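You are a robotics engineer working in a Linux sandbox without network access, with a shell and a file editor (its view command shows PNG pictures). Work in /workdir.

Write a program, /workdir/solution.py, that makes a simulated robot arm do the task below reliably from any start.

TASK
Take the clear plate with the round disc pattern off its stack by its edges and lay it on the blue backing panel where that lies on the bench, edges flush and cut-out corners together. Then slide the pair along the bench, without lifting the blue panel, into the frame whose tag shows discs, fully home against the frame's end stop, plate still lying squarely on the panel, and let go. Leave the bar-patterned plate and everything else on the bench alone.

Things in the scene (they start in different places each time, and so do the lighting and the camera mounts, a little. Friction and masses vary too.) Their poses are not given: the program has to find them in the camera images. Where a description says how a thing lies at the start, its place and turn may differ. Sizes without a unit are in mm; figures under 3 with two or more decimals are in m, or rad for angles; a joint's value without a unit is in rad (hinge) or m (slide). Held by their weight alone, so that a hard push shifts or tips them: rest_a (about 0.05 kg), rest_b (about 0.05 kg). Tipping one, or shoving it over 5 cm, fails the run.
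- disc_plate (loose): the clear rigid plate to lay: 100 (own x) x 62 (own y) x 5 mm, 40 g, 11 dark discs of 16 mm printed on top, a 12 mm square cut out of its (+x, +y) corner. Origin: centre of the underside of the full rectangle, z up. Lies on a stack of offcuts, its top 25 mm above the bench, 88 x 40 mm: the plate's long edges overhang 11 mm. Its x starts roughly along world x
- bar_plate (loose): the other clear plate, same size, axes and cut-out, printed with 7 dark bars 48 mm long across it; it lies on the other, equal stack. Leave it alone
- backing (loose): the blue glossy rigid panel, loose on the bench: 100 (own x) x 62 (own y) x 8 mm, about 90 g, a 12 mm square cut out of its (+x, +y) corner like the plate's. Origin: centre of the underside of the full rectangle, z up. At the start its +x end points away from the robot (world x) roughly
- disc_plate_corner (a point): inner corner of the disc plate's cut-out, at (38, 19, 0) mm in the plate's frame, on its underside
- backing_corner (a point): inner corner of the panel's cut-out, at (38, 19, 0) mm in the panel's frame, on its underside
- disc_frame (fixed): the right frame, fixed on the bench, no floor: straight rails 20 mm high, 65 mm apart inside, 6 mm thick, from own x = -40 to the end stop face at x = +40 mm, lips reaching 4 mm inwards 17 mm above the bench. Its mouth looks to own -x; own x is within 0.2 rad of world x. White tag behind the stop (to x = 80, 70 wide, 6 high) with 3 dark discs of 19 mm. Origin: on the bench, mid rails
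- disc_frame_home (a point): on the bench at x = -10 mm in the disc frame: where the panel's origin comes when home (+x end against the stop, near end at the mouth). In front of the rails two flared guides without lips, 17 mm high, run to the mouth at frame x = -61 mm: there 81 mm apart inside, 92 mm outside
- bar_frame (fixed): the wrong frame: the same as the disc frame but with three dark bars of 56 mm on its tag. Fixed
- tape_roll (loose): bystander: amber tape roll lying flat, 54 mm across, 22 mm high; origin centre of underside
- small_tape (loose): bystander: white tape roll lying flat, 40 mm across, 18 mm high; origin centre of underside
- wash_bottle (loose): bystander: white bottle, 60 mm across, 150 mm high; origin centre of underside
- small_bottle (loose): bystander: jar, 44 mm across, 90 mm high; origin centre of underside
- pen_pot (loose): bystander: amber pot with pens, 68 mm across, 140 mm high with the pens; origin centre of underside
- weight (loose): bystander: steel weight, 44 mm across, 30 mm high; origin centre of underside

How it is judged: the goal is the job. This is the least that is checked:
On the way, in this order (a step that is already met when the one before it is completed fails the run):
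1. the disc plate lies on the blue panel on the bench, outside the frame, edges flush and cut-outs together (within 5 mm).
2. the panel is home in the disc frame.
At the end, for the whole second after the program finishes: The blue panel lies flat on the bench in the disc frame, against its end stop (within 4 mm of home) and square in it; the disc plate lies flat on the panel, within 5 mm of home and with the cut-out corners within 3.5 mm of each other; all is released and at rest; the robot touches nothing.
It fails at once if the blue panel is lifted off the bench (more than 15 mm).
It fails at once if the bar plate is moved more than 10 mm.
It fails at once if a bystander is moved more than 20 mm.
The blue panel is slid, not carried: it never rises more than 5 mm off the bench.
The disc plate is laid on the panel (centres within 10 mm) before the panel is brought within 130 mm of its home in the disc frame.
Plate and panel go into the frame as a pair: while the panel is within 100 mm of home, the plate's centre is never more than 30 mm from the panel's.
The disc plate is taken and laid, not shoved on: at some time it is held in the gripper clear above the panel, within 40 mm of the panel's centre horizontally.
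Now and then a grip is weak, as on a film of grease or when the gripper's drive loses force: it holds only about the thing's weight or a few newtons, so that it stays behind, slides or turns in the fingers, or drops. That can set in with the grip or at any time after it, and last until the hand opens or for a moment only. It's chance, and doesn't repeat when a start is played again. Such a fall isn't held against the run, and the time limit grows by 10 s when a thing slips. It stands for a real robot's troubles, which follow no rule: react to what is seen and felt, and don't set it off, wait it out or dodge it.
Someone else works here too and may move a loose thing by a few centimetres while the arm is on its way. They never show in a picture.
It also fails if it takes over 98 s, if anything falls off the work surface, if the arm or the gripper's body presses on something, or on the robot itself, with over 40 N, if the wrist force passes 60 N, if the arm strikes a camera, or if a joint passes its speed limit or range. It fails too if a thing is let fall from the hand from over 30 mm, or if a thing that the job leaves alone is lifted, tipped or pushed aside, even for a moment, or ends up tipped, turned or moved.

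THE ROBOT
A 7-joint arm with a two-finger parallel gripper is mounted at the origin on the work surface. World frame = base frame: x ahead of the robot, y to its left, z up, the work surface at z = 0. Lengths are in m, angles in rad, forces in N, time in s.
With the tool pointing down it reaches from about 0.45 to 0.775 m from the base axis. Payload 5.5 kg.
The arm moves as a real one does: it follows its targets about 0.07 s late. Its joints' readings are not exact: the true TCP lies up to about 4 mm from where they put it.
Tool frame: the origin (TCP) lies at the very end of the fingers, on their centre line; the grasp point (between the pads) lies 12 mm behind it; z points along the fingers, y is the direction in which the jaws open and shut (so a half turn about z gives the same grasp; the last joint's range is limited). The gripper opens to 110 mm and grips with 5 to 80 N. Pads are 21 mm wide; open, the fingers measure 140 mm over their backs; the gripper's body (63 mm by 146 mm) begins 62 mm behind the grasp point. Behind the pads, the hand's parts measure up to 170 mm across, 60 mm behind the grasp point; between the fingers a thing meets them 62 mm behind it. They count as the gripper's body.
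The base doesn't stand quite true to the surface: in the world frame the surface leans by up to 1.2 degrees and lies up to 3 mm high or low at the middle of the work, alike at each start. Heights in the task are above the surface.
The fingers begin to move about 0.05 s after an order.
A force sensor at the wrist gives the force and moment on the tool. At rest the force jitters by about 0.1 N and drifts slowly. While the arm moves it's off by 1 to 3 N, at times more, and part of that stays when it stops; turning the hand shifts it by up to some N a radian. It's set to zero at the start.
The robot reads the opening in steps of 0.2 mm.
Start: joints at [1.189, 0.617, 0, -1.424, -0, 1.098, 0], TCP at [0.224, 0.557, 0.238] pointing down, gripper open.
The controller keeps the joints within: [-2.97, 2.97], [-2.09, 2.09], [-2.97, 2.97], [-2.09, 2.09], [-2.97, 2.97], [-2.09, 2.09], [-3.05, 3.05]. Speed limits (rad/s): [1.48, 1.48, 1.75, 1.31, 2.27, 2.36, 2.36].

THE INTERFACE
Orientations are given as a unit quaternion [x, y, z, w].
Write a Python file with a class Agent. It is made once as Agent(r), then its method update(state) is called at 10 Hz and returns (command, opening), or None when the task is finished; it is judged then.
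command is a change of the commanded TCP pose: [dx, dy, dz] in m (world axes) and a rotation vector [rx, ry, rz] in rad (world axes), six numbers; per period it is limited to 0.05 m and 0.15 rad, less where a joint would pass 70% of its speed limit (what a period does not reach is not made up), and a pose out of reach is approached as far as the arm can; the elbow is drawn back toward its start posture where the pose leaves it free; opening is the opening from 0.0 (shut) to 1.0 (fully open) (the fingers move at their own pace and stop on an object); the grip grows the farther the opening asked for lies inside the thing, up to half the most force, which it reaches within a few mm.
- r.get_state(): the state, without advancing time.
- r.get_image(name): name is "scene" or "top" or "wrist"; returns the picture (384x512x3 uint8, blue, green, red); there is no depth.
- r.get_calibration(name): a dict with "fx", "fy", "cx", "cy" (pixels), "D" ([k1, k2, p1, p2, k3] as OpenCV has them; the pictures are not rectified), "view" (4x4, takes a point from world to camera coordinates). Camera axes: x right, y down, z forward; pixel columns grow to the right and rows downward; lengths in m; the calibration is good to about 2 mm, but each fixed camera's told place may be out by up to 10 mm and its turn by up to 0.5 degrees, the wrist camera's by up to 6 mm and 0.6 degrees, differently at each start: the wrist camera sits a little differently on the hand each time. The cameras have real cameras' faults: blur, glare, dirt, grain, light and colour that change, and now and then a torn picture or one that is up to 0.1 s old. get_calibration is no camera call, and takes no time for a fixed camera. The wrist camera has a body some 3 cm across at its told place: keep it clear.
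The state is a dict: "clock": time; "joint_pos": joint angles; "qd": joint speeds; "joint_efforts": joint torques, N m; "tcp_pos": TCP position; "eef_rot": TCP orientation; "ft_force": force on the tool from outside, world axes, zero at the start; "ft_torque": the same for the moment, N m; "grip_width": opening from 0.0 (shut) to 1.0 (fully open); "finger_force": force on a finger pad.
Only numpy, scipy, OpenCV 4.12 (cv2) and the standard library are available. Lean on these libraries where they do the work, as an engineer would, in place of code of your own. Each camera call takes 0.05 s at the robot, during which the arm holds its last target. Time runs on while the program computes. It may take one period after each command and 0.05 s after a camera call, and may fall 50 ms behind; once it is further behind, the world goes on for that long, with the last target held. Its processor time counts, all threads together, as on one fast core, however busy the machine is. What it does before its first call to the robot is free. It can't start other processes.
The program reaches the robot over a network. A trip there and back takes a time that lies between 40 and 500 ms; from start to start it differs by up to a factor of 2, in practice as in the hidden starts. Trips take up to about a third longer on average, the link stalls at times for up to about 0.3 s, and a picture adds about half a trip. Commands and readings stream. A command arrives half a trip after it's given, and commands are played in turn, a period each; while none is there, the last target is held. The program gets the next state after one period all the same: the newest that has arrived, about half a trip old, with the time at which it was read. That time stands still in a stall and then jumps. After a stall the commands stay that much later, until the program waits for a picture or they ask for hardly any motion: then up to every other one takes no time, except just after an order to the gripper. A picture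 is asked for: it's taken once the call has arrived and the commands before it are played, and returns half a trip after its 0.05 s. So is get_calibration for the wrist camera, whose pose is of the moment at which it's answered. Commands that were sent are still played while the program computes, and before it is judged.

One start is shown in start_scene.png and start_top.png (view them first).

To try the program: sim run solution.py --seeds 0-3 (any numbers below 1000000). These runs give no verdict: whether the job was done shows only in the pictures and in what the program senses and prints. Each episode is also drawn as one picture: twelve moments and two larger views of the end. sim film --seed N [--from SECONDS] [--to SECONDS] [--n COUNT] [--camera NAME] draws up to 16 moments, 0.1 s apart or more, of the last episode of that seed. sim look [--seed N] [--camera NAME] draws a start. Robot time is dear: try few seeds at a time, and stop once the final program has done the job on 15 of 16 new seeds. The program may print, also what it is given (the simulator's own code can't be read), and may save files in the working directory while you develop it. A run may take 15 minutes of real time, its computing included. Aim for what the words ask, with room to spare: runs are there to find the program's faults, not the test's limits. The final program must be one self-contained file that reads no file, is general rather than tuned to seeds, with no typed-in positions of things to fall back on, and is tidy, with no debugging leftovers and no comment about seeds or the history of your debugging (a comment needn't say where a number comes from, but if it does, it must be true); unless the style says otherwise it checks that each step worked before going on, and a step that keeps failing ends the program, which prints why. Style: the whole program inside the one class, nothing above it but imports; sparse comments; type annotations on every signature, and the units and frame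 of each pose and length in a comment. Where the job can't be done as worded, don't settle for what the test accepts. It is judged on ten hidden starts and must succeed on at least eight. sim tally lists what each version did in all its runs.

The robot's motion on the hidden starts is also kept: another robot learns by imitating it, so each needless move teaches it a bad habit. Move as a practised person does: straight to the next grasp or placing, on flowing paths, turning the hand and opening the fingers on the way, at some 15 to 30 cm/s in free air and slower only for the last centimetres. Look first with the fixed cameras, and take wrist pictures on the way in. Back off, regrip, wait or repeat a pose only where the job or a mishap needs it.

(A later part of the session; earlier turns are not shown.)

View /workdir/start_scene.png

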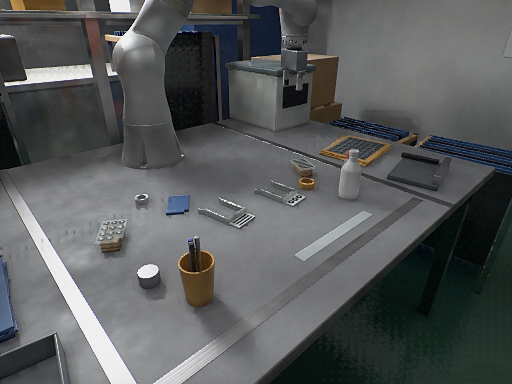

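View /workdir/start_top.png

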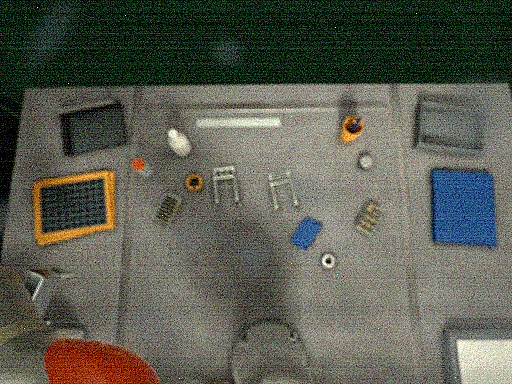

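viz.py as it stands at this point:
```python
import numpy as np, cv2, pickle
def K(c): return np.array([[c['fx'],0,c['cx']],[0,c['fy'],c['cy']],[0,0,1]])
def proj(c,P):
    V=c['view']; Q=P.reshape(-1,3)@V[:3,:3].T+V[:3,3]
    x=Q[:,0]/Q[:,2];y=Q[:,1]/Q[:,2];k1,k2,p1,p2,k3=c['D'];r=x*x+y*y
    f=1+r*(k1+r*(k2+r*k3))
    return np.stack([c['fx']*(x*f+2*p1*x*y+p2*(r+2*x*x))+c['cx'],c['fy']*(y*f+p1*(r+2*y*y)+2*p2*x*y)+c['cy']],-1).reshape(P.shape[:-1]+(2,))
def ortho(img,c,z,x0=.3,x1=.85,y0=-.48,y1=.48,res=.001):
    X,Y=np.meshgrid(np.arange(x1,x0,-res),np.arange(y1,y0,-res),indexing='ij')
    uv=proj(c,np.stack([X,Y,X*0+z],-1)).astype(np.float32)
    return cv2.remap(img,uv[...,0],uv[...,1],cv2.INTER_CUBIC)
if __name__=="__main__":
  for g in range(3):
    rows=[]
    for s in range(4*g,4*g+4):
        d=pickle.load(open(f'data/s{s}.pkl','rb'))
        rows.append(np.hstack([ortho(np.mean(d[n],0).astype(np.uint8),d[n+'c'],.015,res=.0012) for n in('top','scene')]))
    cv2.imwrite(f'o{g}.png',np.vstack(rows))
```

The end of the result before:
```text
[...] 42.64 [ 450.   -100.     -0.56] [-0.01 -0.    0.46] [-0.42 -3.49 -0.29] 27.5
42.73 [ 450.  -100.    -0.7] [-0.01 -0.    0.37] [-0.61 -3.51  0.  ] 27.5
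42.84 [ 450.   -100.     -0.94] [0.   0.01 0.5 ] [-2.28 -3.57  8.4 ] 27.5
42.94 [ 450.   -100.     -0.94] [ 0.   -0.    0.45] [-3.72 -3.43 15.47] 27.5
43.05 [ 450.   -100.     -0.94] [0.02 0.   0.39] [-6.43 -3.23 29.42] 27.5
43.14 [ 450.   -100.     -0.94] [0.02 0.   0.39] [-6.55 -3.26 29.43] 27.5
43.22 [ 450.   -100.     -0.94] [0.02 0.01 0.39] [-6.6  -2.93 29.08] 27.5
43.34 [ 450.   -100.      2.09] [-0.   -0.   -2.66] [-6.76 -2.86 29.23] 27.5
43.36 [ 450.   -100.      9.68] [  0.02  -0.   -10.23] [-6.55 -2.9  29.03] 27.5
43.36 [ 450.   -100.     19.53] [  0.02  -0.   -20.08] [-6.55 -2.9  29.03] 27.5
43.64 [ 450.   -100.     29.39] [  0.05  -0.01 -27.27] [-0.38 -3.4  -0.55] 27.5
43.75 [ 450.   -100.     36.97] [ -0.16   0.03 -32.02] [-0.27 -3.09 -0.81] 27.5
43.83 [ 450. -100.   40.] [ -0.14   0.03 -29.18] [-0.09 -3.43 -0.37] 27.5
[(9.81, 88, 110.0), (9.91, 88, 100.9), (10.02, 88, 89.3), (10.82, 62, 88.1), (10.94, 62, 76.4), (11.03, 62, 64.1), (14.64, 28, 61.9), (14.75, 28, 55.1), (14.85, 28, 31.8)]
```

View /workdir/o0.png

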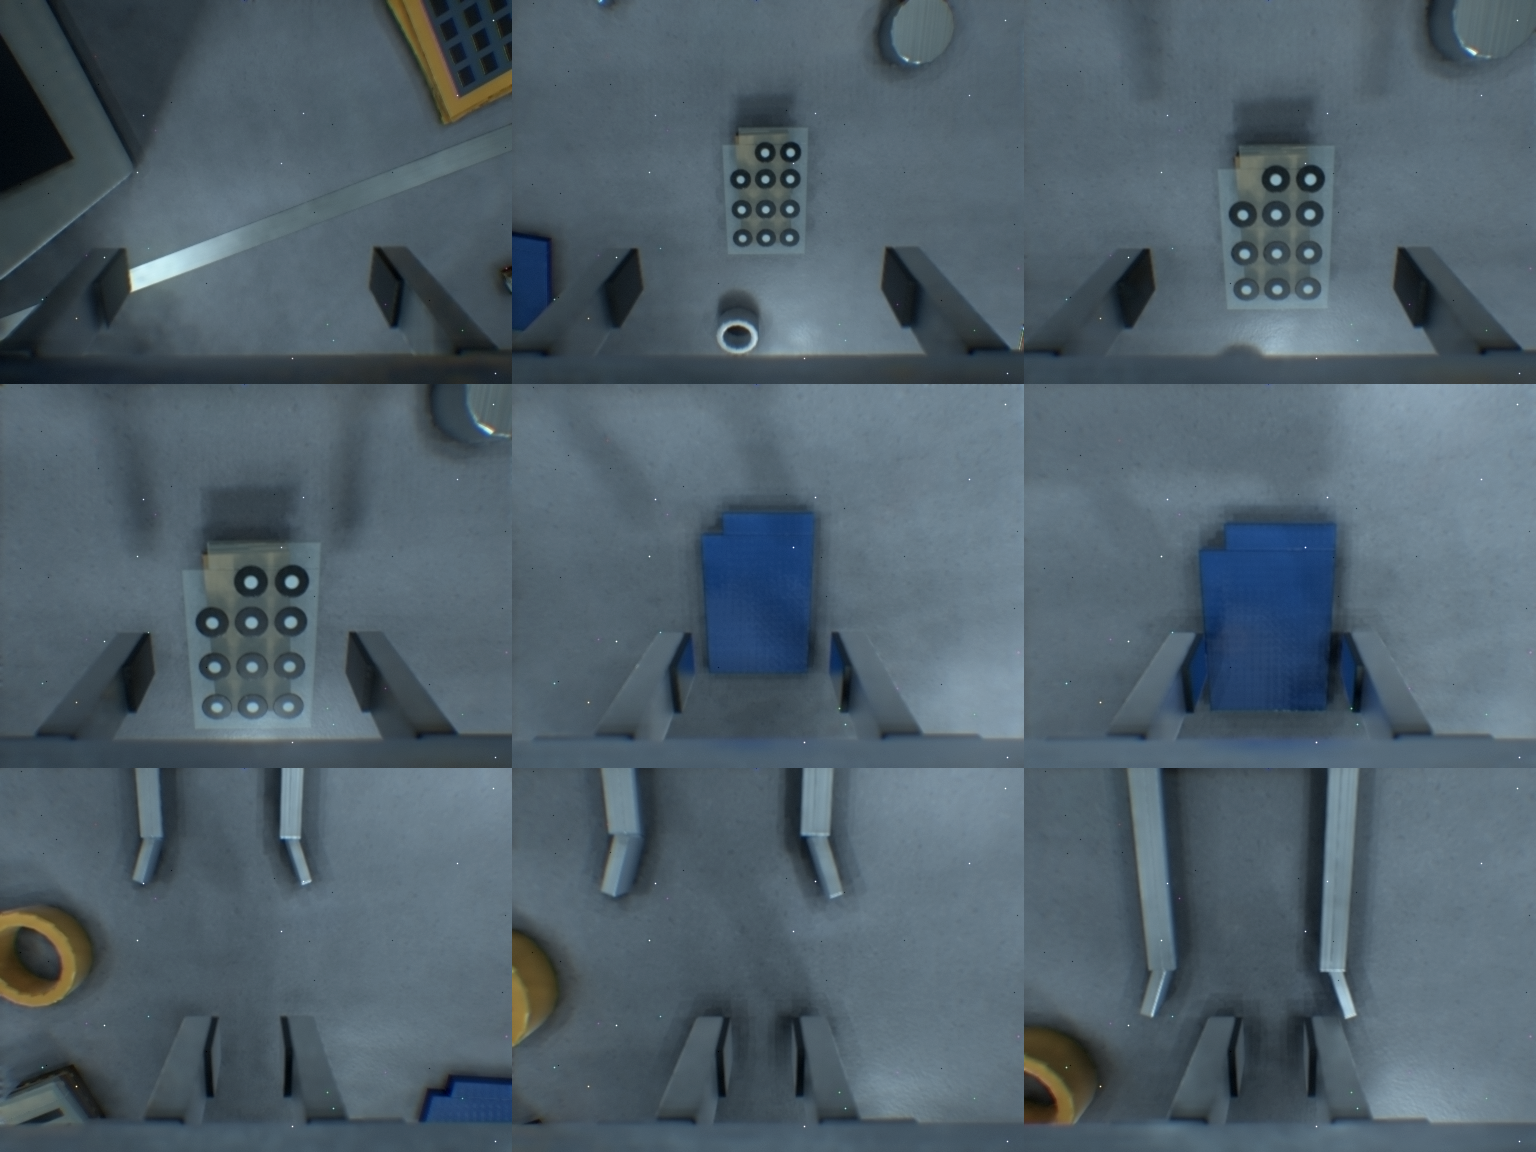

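```bash
cd /workdir; python3 - <<'E'
import pickle,numpy as np,cv2
log,pics=pickle.load(open('/workdir/data/probe2.pkl','rb'))
def z(i,x,y,w=200,h=150,f=4): return cv2.resize(cv2.convertScaleAbs(pics[i][1][y:y+h,x:x+w],alpha=1.6),None,fx=f,fy=f,interpolation=cv2.INTER_CUBIC)
l=cv2.imread('pics/look_4.png')
cv2.imwrite('o0.png',np.vstack([np.hstack([z(3,20,225),z(3,310,225)]),np.hstack([z(3,160,140),z(3,160,230)]),np.hstack([z(8,70,140),z(8,220,140)]),np.hstack([cv2.resize(l[225:375,x:x+200],None,fx=4,fy=4,interpolation=cv2.INTER_CUBIC) for x in (0,312)])]))
E
for s in $(seq 1 11); do f=$(sim look --seed $s --camera wrist | cut -d' ' -f2); mv $f data/w$s.png; done; cp pics/look_4.png data/w0.png
python3 - <<'E'
import cv2,numpy as np
im=[cv2.imread(f'/workdir/data/w{s}.png') for s in range(12)]
cv2.imwrite('/workdir/o1.png',np.vstack([np.hstack(im[i:i+3]) for i in range(0,12,3)]))
E
```

View /workdir/o0.png

View /workdir/o1.png

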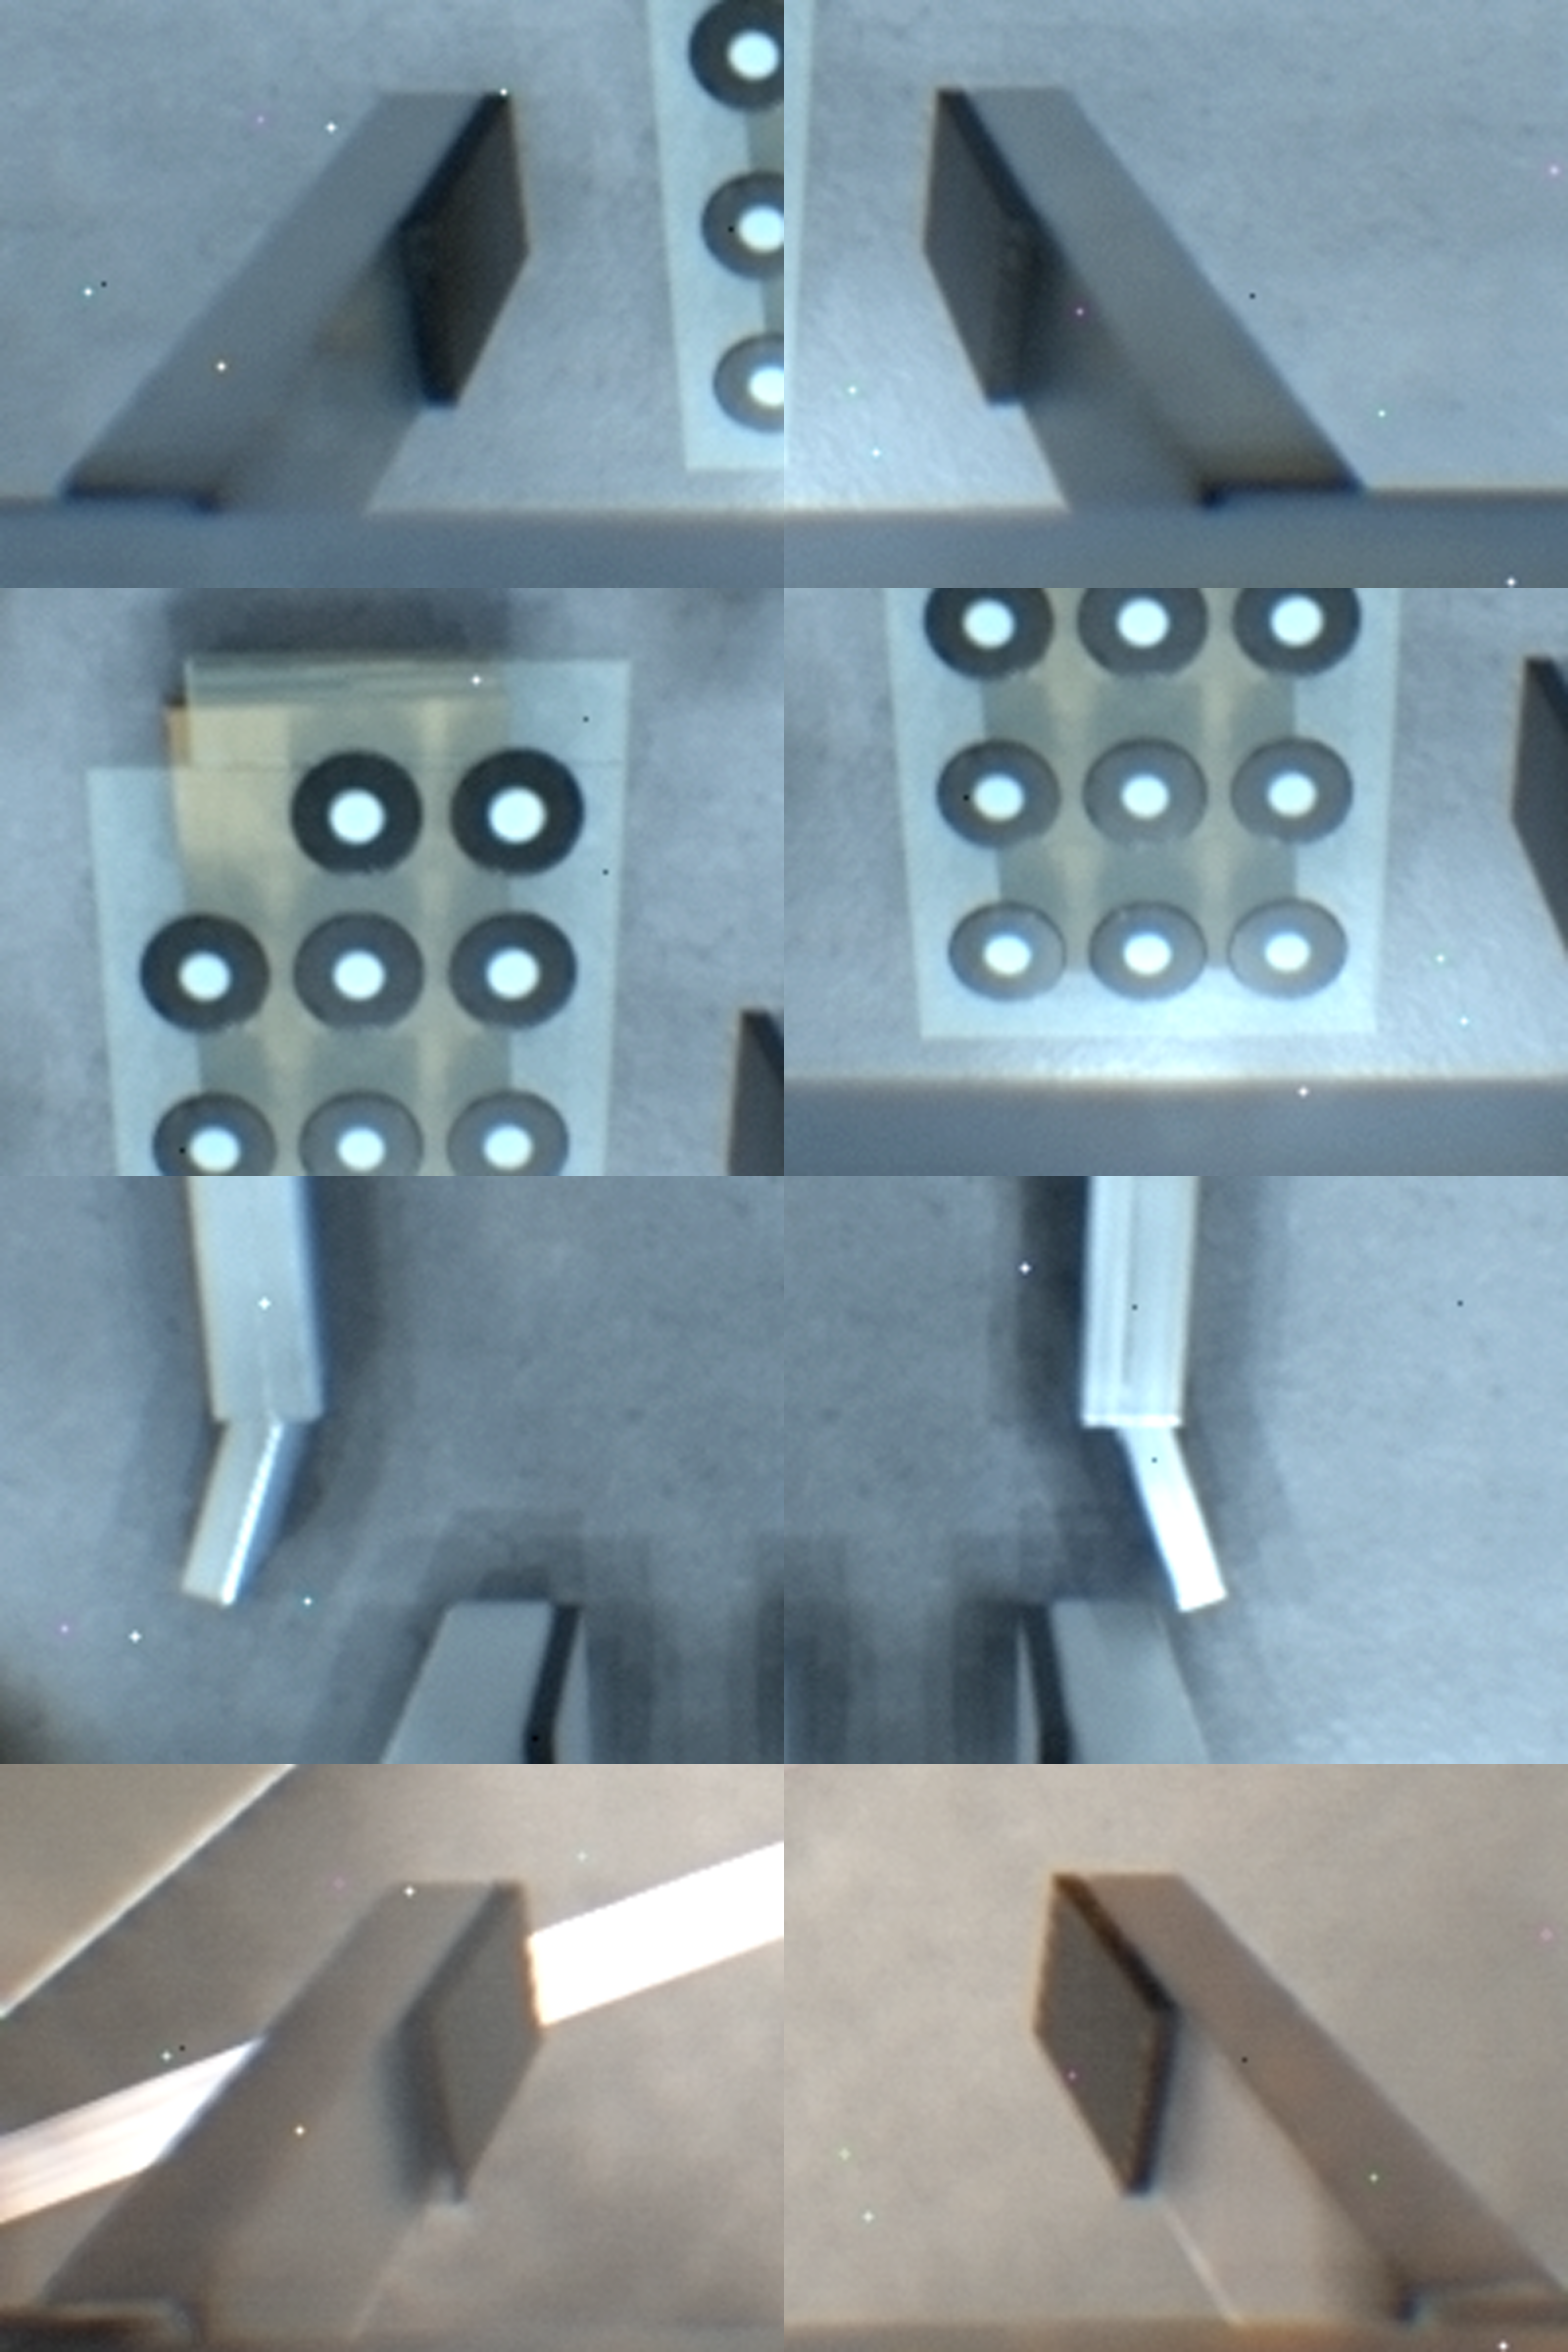

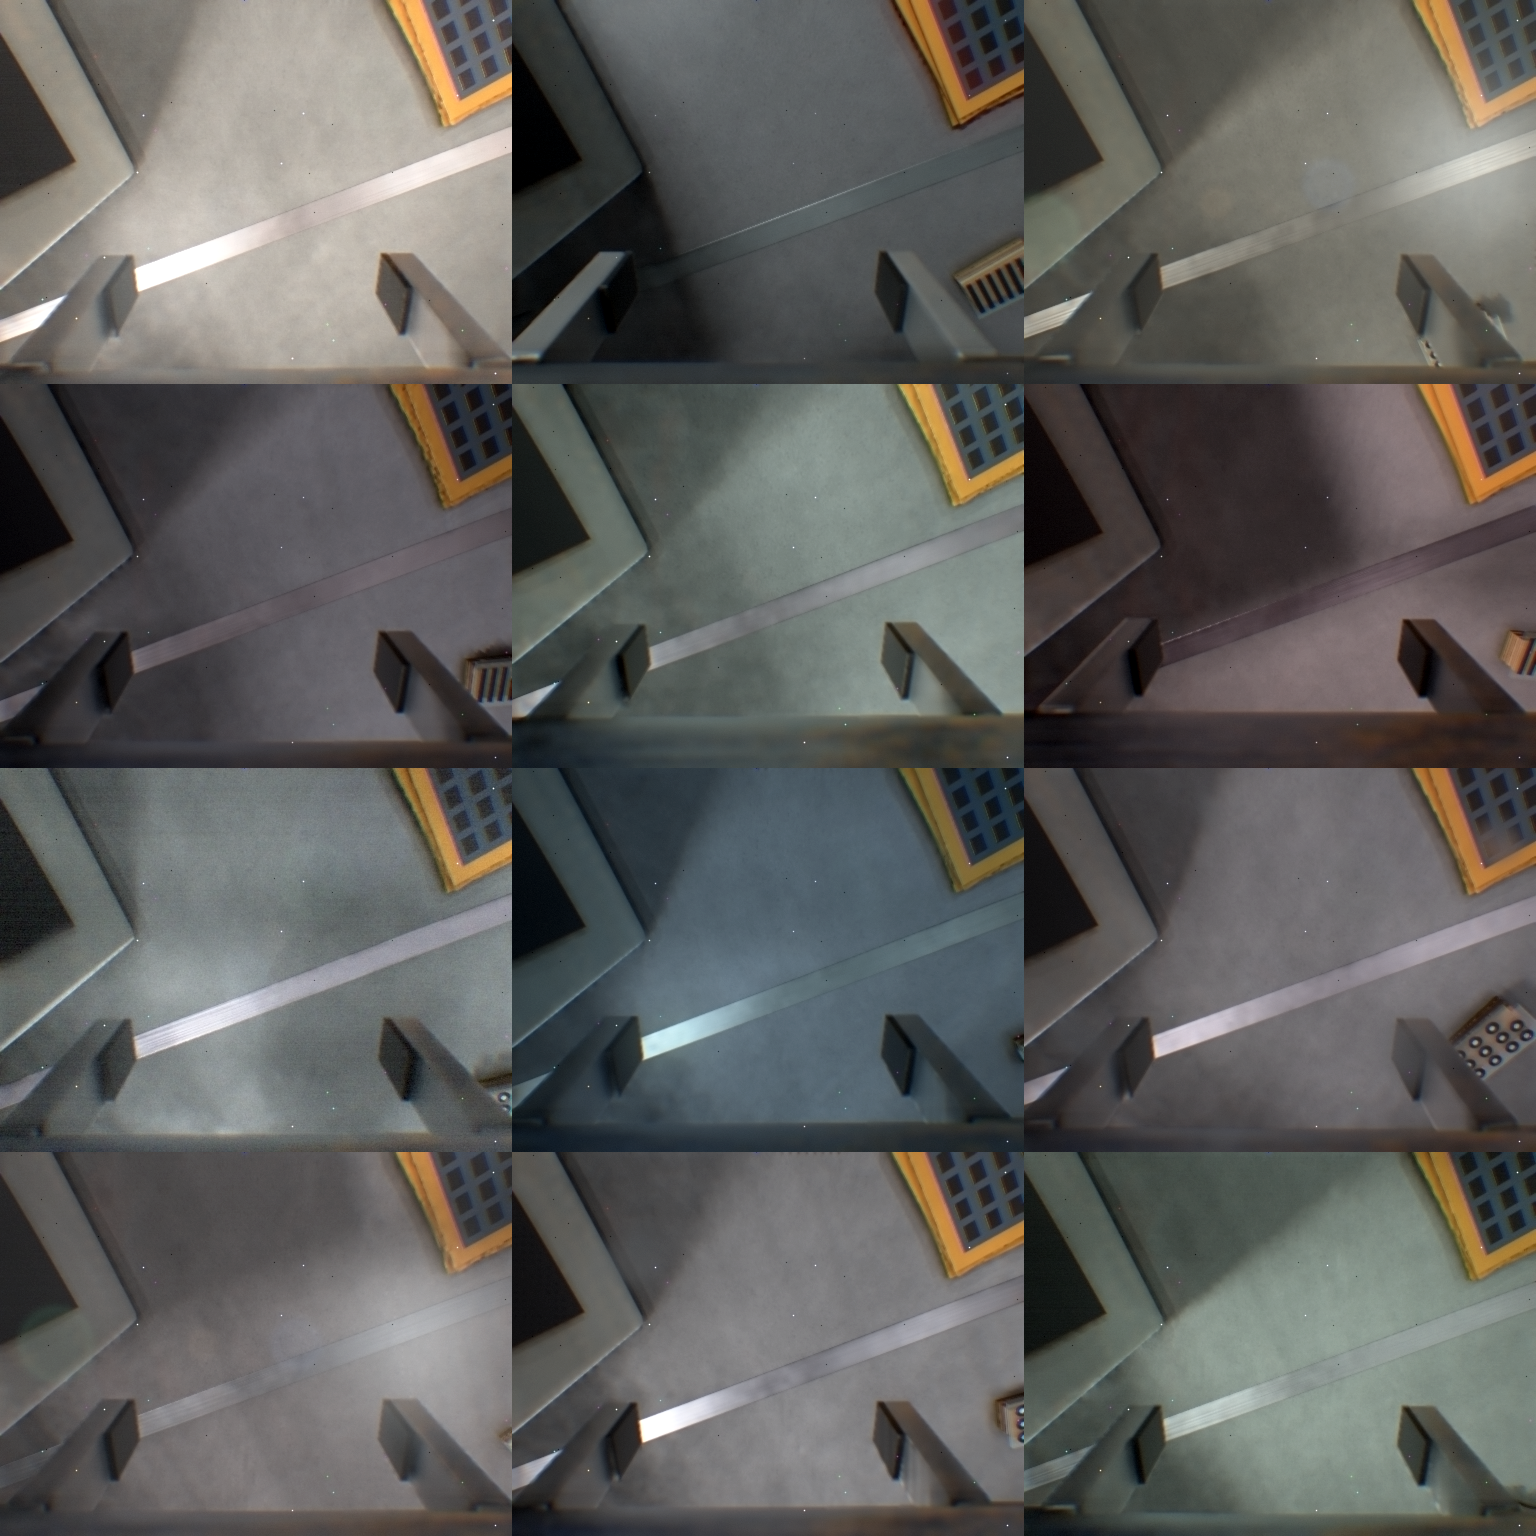

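```bash
cd /workdir; cat > geo.py <<'E'
import pickle,numpy as np,cv2
from scipy.spatial.transform import Rotation as R
from scipy.optimize import least_squares
from scipy import ndimage as ni
from viz import proj
np.set_printoptions(precision=2,suppress=True,linewidth=200)
log,pics=pickle.load(open('data/probe2.pkl','rb'))
def tool(st):
    T=np.eye(4);T[:3,:3]=R.from_quat(st['eef_rot']).as_matrix();T[:3,3]=st['tcp_pos'];return T
c0=pics[0][2]; M0=np.linalg.inv(c0['view']@tool(pics[0][3]))
def mount(p):
    M=M0.copy();M[:3,:3]=R.from_rotvec(p[3:6]).as_matrix()@M0[:3,:3];M[:3,3]+=p[:3];return M
def segs(w,g=np.zeros(5)):
    o=[];a=.0105+g[0];t=.015+g[1];p=.003+g[2];f=.0105+g[3];w=w+g[4]
    for s in(1,-1):
        for A,B in [((-a,w,0),(a,w,0)),((a,w,0),(a,w,-.024)),((-a,w,0),(-a,w+t,0)),((-f,w+t,0),(-f,w+t,-.022)),((-f,w+t,-.022),(-f,w+t,-.044)),((-a,w+p,0),(-a,w+p,-.024)),((f,w+p,-.03),(f,w+p,-.036))]:
            o.append([np.array(A)*[1,s,1],np.array(B)*[1,s,1]])
    return np.array(o)
U=np.linspace(.12,.88,10)[None,:,None]
def pts(S): return (S[:,None,0]*(1-U)+S[:,None,1]*U).reshape(-1,3),np.repeat(S[:,1]-S[:,0],10,0)
def prof(img,uv,n,r):
    o=np.arange(-r,r+.01,.5);q=(uv[:,None]+o[None,:,None]*n[:,None]).astype(np.float32);t=np.c_[-n[:,1],n[:,0]][:,None].astype(np.float32)
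    v=sum(cv2.remap(img,q+(k*t+n[:,None]*.7).astype(np.float32),None,cv2.INTER_LINEAR)-cv2.remap(img,q+(k*t-n[:,None]*.7).astype(np.float32),None,cv2.INTER_LINEAR) for k in(-1.5,0,1.5))/3
    return o,np.linalg.norm(v,axis=2)
def fit(ims,ws,show=None):
    ims=[cv2.GaussianBlur(np.sqrt(cv2.medianBlur(i,3).astype(np.float32)),(0,0),.7) for i in ims]
    def uvn(p,w):
        c=dict(c0,view=np.linalg.inv(mount(p)));P,T=pts(segs(w));uv=proj(c,P);t=proj(c,P+.01*T)-uv;t/=np.linalg.norm(t,axis=1)[:,None];return uv,np.c_[-t[:,1],t[:,0]]
    best=[]
    G=np.stack(np.meshgrid(*[np.arange(-.007,.0071,.0007)]*3),-1).reshape(-1,3);sc=0
    for im,w in zip(ims[:2],ws):
        uv,n=uvn(np.zeros(6),w);o,m=prof(im,uv,n,32);m=m/(m+.3)
        q=proj(dict(c0,view=np.linalg.inv(M0)),pts(segs(w))[0][None]-G[:,None]);d=((q-uv)*n).sum(-1)
        sc=sc+m[np.arange(len(uv)),np.clip(np.round((d+32)*2).astype(int),0,128)].sum(1)
    p=np.r_[G[sc.argmax()],0,0,0]
    for r in(3,2,2):
        obs=[]
        for im,w in zip(ims,ws):
            uv,n=uvn(p,w);o,m=prof(im,uv,n,r);k=np.clip(m.argmax(1),1,len(o)-2);i=np.arange(len(k));a,b,c=m[i,k-1],m[i,k],m[i,k+1]
            ok=(b>=a)&(b>=c);d=o[k]+.25*np.clip((c-a)/np.maximum(2*b-a-c,1e-6),-1,1)
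            obs.append((uv+d[:,None]*n,n,ok*b/(b+.3),w))
        res=lambda p:np.concatenate([((uvn(p,w)[0]-q)*n).sum(1)*W for q,n,W,w in obs]+[p[:3]/.004*.5,p[3:]/.005*.5])
        p=least_squares(res,p,loss='soft_l1',f_scale=.3,x_scale=.001).x
    print(p[:3]*1000,np.degrees(p[3:]),np.mean([np.median((((uvn(p,w)[0]-q)*n).sum(1)).reshape(-1,10),1) for q,n,W,w in obs],0))
    return p
if __name__=="__main__":
  for s in range(12): fit([cv2.imread(f'data/w{s}.png')],[.055])
  print()
  for t,im,c,st in pics[:6]: fit([im],[st['grip_width']*.055])
  p=fit([q[1] for q in pics[:6]],[q[3]['grip_width']*.055 for q in pics[:6]])
  # dots
  D=[]
  for t,im,c,st in pics[1:4]:
    g=cv2.medianBlur(im,3)[...,1].astype(np.float32);L=ni.gaussian_filter(g,2.5)-ni.gaussian_filter(g,5);L[:,:180]=0;L[:,330:]=0;L[(270 if t=='plate140' else 335):]=0;L[:100]=0
    y,x=np.nonzero((L==ni.maximum_filter(L,11))&(L>0));k=np.argsort(-L[y,x])[:11];u=[]
    for a,b in zip(x[k],y[k]):
        r=7 if t=='plate140' else 9;w=g[b-r:b+r+1,a-r:a+r+1];yy,xx=np.mgrid[-r:r+1,-r:r+1];m=xx**2+yy**2<=r*r
        lo=np.percentile(w[m],20);w=np.clip((w-lo)/(w[r,r]-lo)*2.5-.75,0,1)*m;u.append([a+(w*xx).sum()/w.sum(),b+(w*yy).sum()/w.sum()])
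    u=np.array(u);u=u[np.argsort(u[:,1])];u=np.vstack([r[np.argsort(r[:,0])] for r in np.split(u,[2,5,8])]);D.append((u,tool(st)))
  def res(v): return np.concatenate([(proj(dict(c0,view=np.linalg.inv(T@mount(p))),v.reshape(-1,3))-u).ravel() for u,T in D])
  s=least_squares(res,np.tile([.52,-.21,.03],11));X=s.x.reshape(-1,3);print(X*1000,np.abs(s.fun).max())
  print(np.linalg.norm(X[0]-X[9]),np.linalg.norm(X[1]-X[10]),np.linalg.norm(X[2]-X[4]),np.linalg.norm(X[8]-X[10]))
  t,im,c,st=pics[3];cam=dict(c0,view=np.linalg.inv(tool(st)@mount(p)));ex=X[0]-X[9];ex[2]=0;ex/=np.linalg.norm(ex);ey=np.cross([0,0,1],ex);o=(X[3]+X[6])/2
  a,b=np.meshgrid(np.arange(60,-60,-.1),np.arange(40,-40,-.1),indexing='ij');uv=proj(cam,o+a[...,None]*ex/1e3+b[...,None]*ey/1e3-[0,0,.0005]).astype(np.float32)
  I=cv2.convertScaleAbs(cv2.remap(im,uv,None,cv2.INTER_CUBIC),alpha=1.5);cv2.rectangle(I,(90,100),(710,1100),(0,0,255),1);cv2.imwrite('o0.png',I)
E
python3 geo.py
```

View /workdir/o0.png

```text
[-4.53  3.41  1.67] [0.64 0.42 0.05] [-0.48 -0.51 -0.21  0.18  0.2   0.12 -1.66  0.22  0.85  0.37 -0.38  0.28 -0.33 -0.27]
[-2.37 -1.54 -0.03] [ 0.71 -0.14 -0.43] [-0.75 -0.23 -0.24  0.11 -0.36  1.34  0.93  0.12  0.18  0.33 -0.17  0.17 -0.37 -0.2 ]
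[-5.78  1.02 -1.16] [-0.16  0.37 -0.26] [-0.05 -1.05 -0.26  0.09  0.01  0.32  0.08  0.22  0.96  0.3  -0.42  0.31 -0.19 -0.24]
[-0.43  1.01  1.81] [ 0.32  0.15 -0.01] [-0.16 -0.92 -0.26  0.07 -0.31  0.62  0.07  0.18  0.96  0.43 -0.25 -0.31 -0.27  1.59]
[-0.24  0.46 -5.21] [0.25 0.29 0.22] [-0.21 -0.64 -0.29 -1.7  -0.15  0.92  0.53  0.25  1.02  0.43 -0.32  0.01 -0.4   1.76]
[ 3.51  1.71 -3.26] [-0.07  0.13 -0.33] [-0.33  0.25 -0.14  0.05 -0.1   1.77 -0.3   0.26  0.52  0.41 -0.4  -0.31 -0.58  0.91]
[0.21 2.61 2.84] [ 0.26 -0.36  0.01] [-0.04 -0.48  0.01  0.36 -0.05  0.18 -1.71 -0.03  0.59 -0.17 -0.25 -0.18 -0.19  0.28]
[-0.64 -1.33  0.25] [ 0.14 -0.    0.15] [-0.14 -0.43 -0.14  0.32 -0.23  0.25  0.14  0.21  0.86  0.65 -0.31  0.08 -0.45  1.74]
[-1.91 -1.99  0.2 ] [-0.13  0.04 -0.18] [-0.09 -0.7  -0.06  0.26 -0.14  0.37 -1.69  0.08  0.44  0.17 -0.53  1.69 -0.16 -1.24]
[-2.33  2.8   1.5 ] [0.07 0.84 0.04] [-0.39 -0.81 -0.39  0.87  0.43  0.28 -0.4   0.08  0.52  0.04 -0.12 -0.16 -0.25  1.23]
[-5.09 -2.16 -3.2 ] [ 0.59  0.42 -0.05] [-0.28 -0.47 -0.58  0.21 -0.3   0.6   0.11  0.28  0.96  0.51 -0.26 -0.14 -0.43  1.69]
[-5.65  0.96 -2.73] [-0.38  0.08 -0.01] [-0.11 -1.23 -0.26  0.18  0.15  0.6  -0.12  0.22  0.83  0.36 -0.23 -0.1  -0.36  1.77]

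[-0.66 -1.14  0.26] [0.19 0.   0.11] [-0.08 -0.45 -0.12  0.06 -0.32  0.38  0.32  0.18  0.85  0.68 -0.27  0.02 -0.45  1.74]
[-0.18 -0.76  0.24] [ 0.31 -0.19  0.05] [-0.08 -0.49 -0.13  1.75 -0.87  0.74  0.2   0.14  0.26  0.83 -0.3  -0.38 -0.35  0.7 ]
[-0.76 -0.56  0.58] [0.38 0.01 0.08] [-0.16 -0.73 -0.38  0.61 -0.06  0.22 -1.75  0.19  0.36  0.76 -0.36 -0.43 -0.28  0.76]
[-0.87 -1.12  0.23] [ 0.24 -0.02  0.17] [-0.24 -0.63 -0.39  0.86 -0.18  0.14 -2.    0.19  0.26  0.51 -0.44 -0.4  -0.11  0.74]
[-1.48 -2.16  0.86] [-0.21  0.3   0.08] [-0.18 -1.15 -0.15 -0.14 -0.64  0.58  0.6   0.13  0.6   0.8  -1.28 -0.64  0.05  2.1 ]
[-1.05 -1.76 -0.3 ] [0.02 0.01 0.11] [-0.45 -0.69  0.14  0.14 -0.52  0.44  0.24 -0.89  0.98  0.2   0.9  -1.    0.35 -0.23]
[-0.37 -2.18  0.17] [-0.06 -0.15  0.35] [-0.21 -0.73 -0.35  0.54 -0.25  0.49 -0.35 -0.09  0.42  0.4  -0.54 -0.66 -0.2   0.95]
[[ 551.71 -212.27   28.71]
 [ 550.75 -230.81   28.33]
 [ 532.76 -192.88   29.26]
 [ 531.79 -211.33   28.97]
 [ 530.73 -229.83   28.42]
 [ 508.66 -191.73   29.11]
 [ 507.82 -210.19   29.07]
 [ 506.72 -228.7    28.55]
 [ 484.67 -190.59   29.17]
 [ 483.77 -209.05   29.09]
 [ 482.85 -227.49   28.89]] 0.24157379386562639
0.06801183167297499 0.06798032006056502 0.037014445807448844 0.0369448913768974
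```

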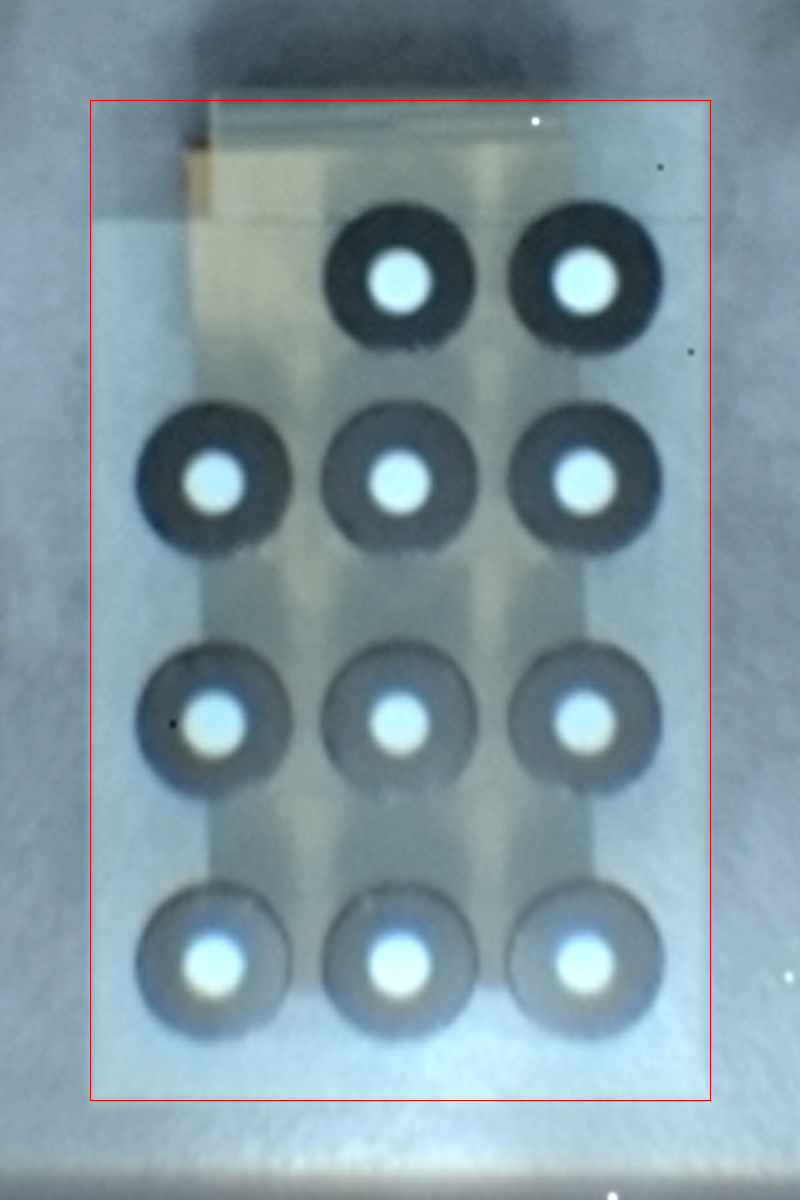

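```bash
cd /workdir; cat > z.py <<'E'
import pickle,numpy as np,cv2
from viz import *
def loc(s,n,x,y,yaw,z):
    d=pickle.load(open(f'data/s{s}.pkl','rb'));im=np.mean(d[n],0).astype(np.uint8)
    a,b=np.meshgrid(np.arange(90,-70,-.25),np.arange(50,-50,-.25),indexing='ij');c,sn=np.cos(yaw),np.sin(yaw)
    P=np.stack([x+(c*a-sn*b)/1e3,y+(sn*a+c*b)/1e3,a*0+z],-1);I=cv2.remap(im,proj(d[n+'c'],P).astype(np.float32),None,cv2.INTER_CUBIC)
    I=cv2.normalize(I,None,0,255,cv2.NORM_MINMAX)
    for k in range(0,640,40): cv2.line(I,(0,k),(10 if k!=360 else 30,k),(0,0,255))
    for k in range(0,400,40): cv2.line(I,(k,0),(k,10),(0,0,255))
    return I
cv2.imwrite('o0.png',np.vstack([np.hstack([loc(2,'scene',.725,-.17,-.03,.006),loc(2,'top',.708,-.17,-.03,.006),loc(2,'scene',.705,.04,-.14,.006),loc(2,'top',.69,.05,-.14,.006)]),
np.hstack([loc(3,'top',.455,.283,-.22,.03),loc(7,'top',.5,.29,.14,.03),loc(6,'scene',.50,-.29,.05,.03),loc(7,'top',.522,-.208,-.05,.03)])]))
for s in range(12):
    im=cv2.GaussianBlur(cv2.medianBlur(cv2.imread(f'data/w{s}.png'),3).astype(np.float32),(0,0),1)[225:];o=[]
    G=cv2.Laplacian(im[...,1],-1)
    for ch in(0,2):
        ss=np.arange(-.012,.012,.0005);o.append(ss[np.argmax([(cv2.Laplacian(cv2.warpAffine(im[...,ch],cv2.getRotationMatrix2D((255.5,191.5-225),0,1+k),(512,159),flags=cv2.INTER_LANCZOS4),-1)*G)[10:-10,10:-10].sum() for k in ss])])
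    print(s,np.round(o,4))
E
python3 z.py
```

View /workdir/o0.png

```text
0 [ 0.0005 -0.001 ]
1 [ 0.0005 -0.0015]
2 [ 0.    -0.001]
3 [ 0.0005 -0.0015]
4 [ 0.0005 -0.001 ]
5 [ 0.0005 -0.0015]
6 [ 0.    -0.001]
7 [ 0.0005 -0.001 ]
8 [ 0.0005 -0.001 ]
9 [ 0.0005 -0.001 ]
10 [ 0.0005 -0.0015]
11 [ 0.0005 -0.001 ]
```

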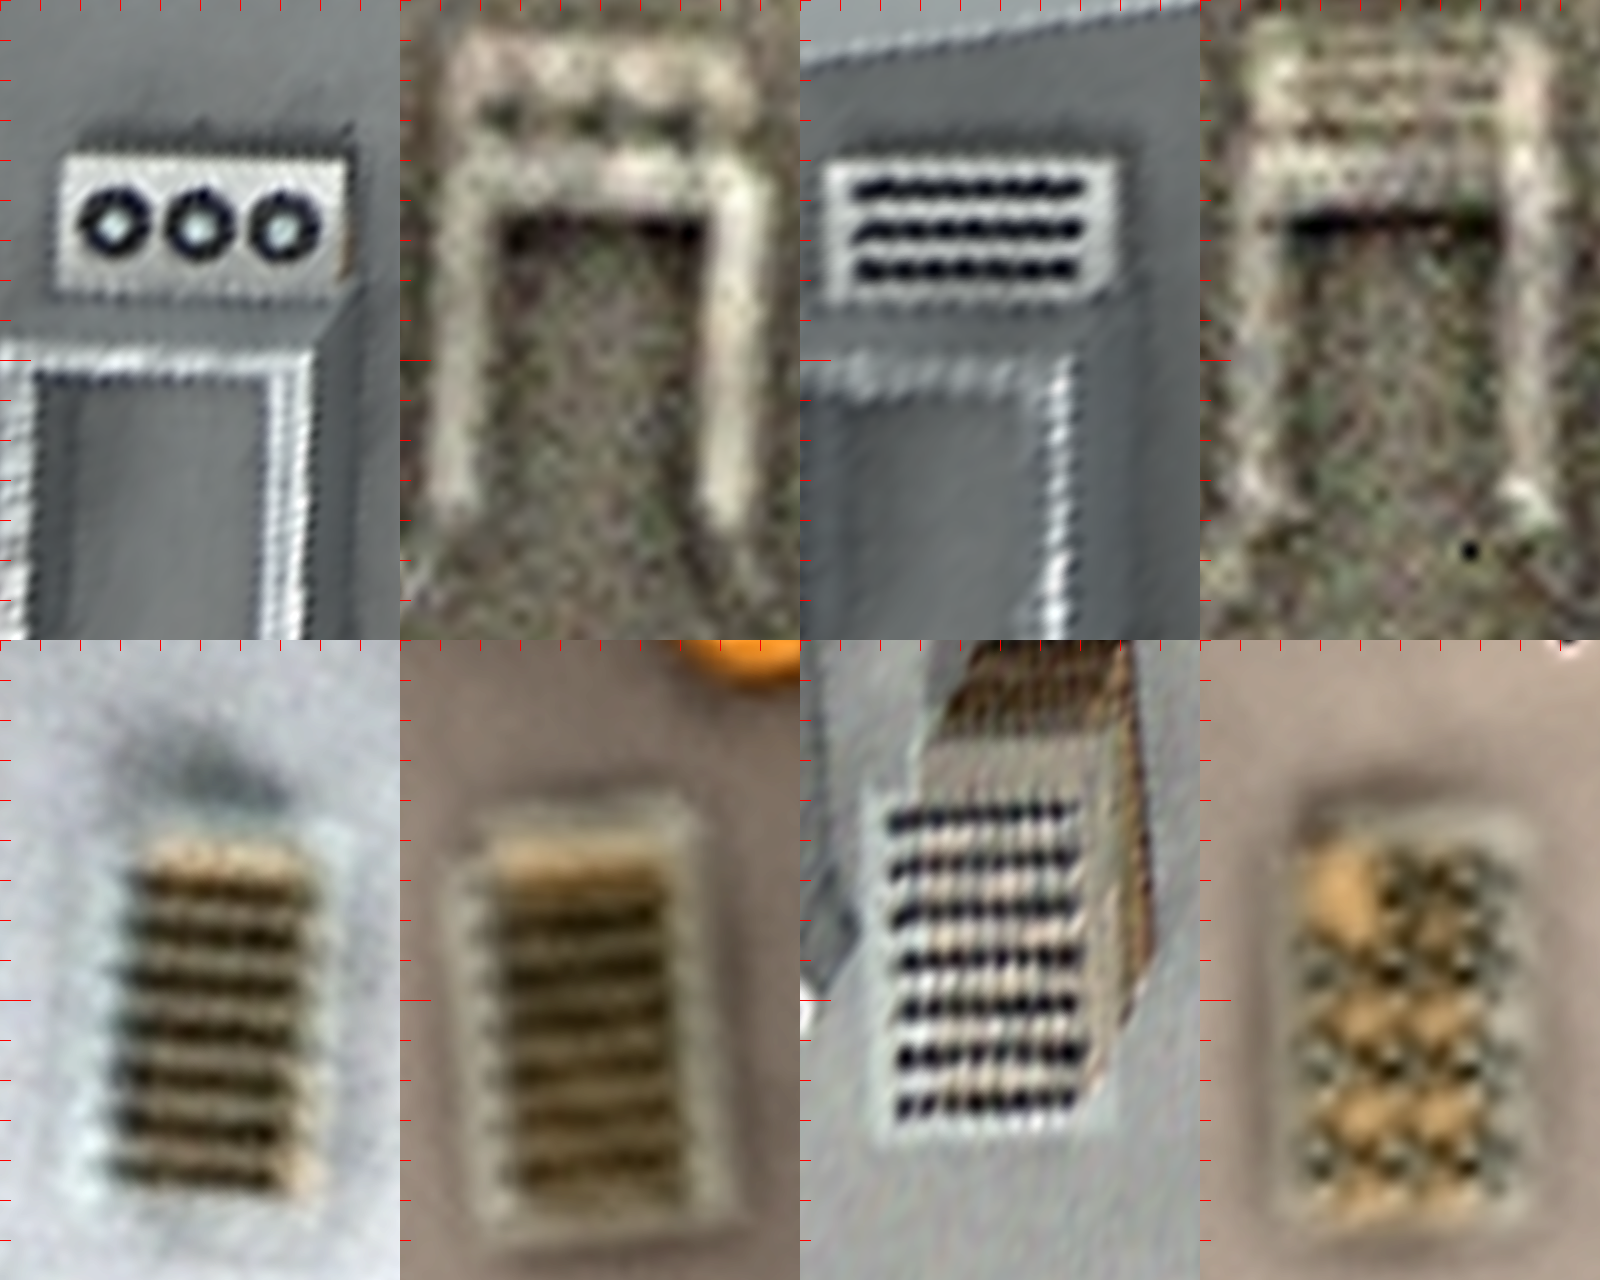

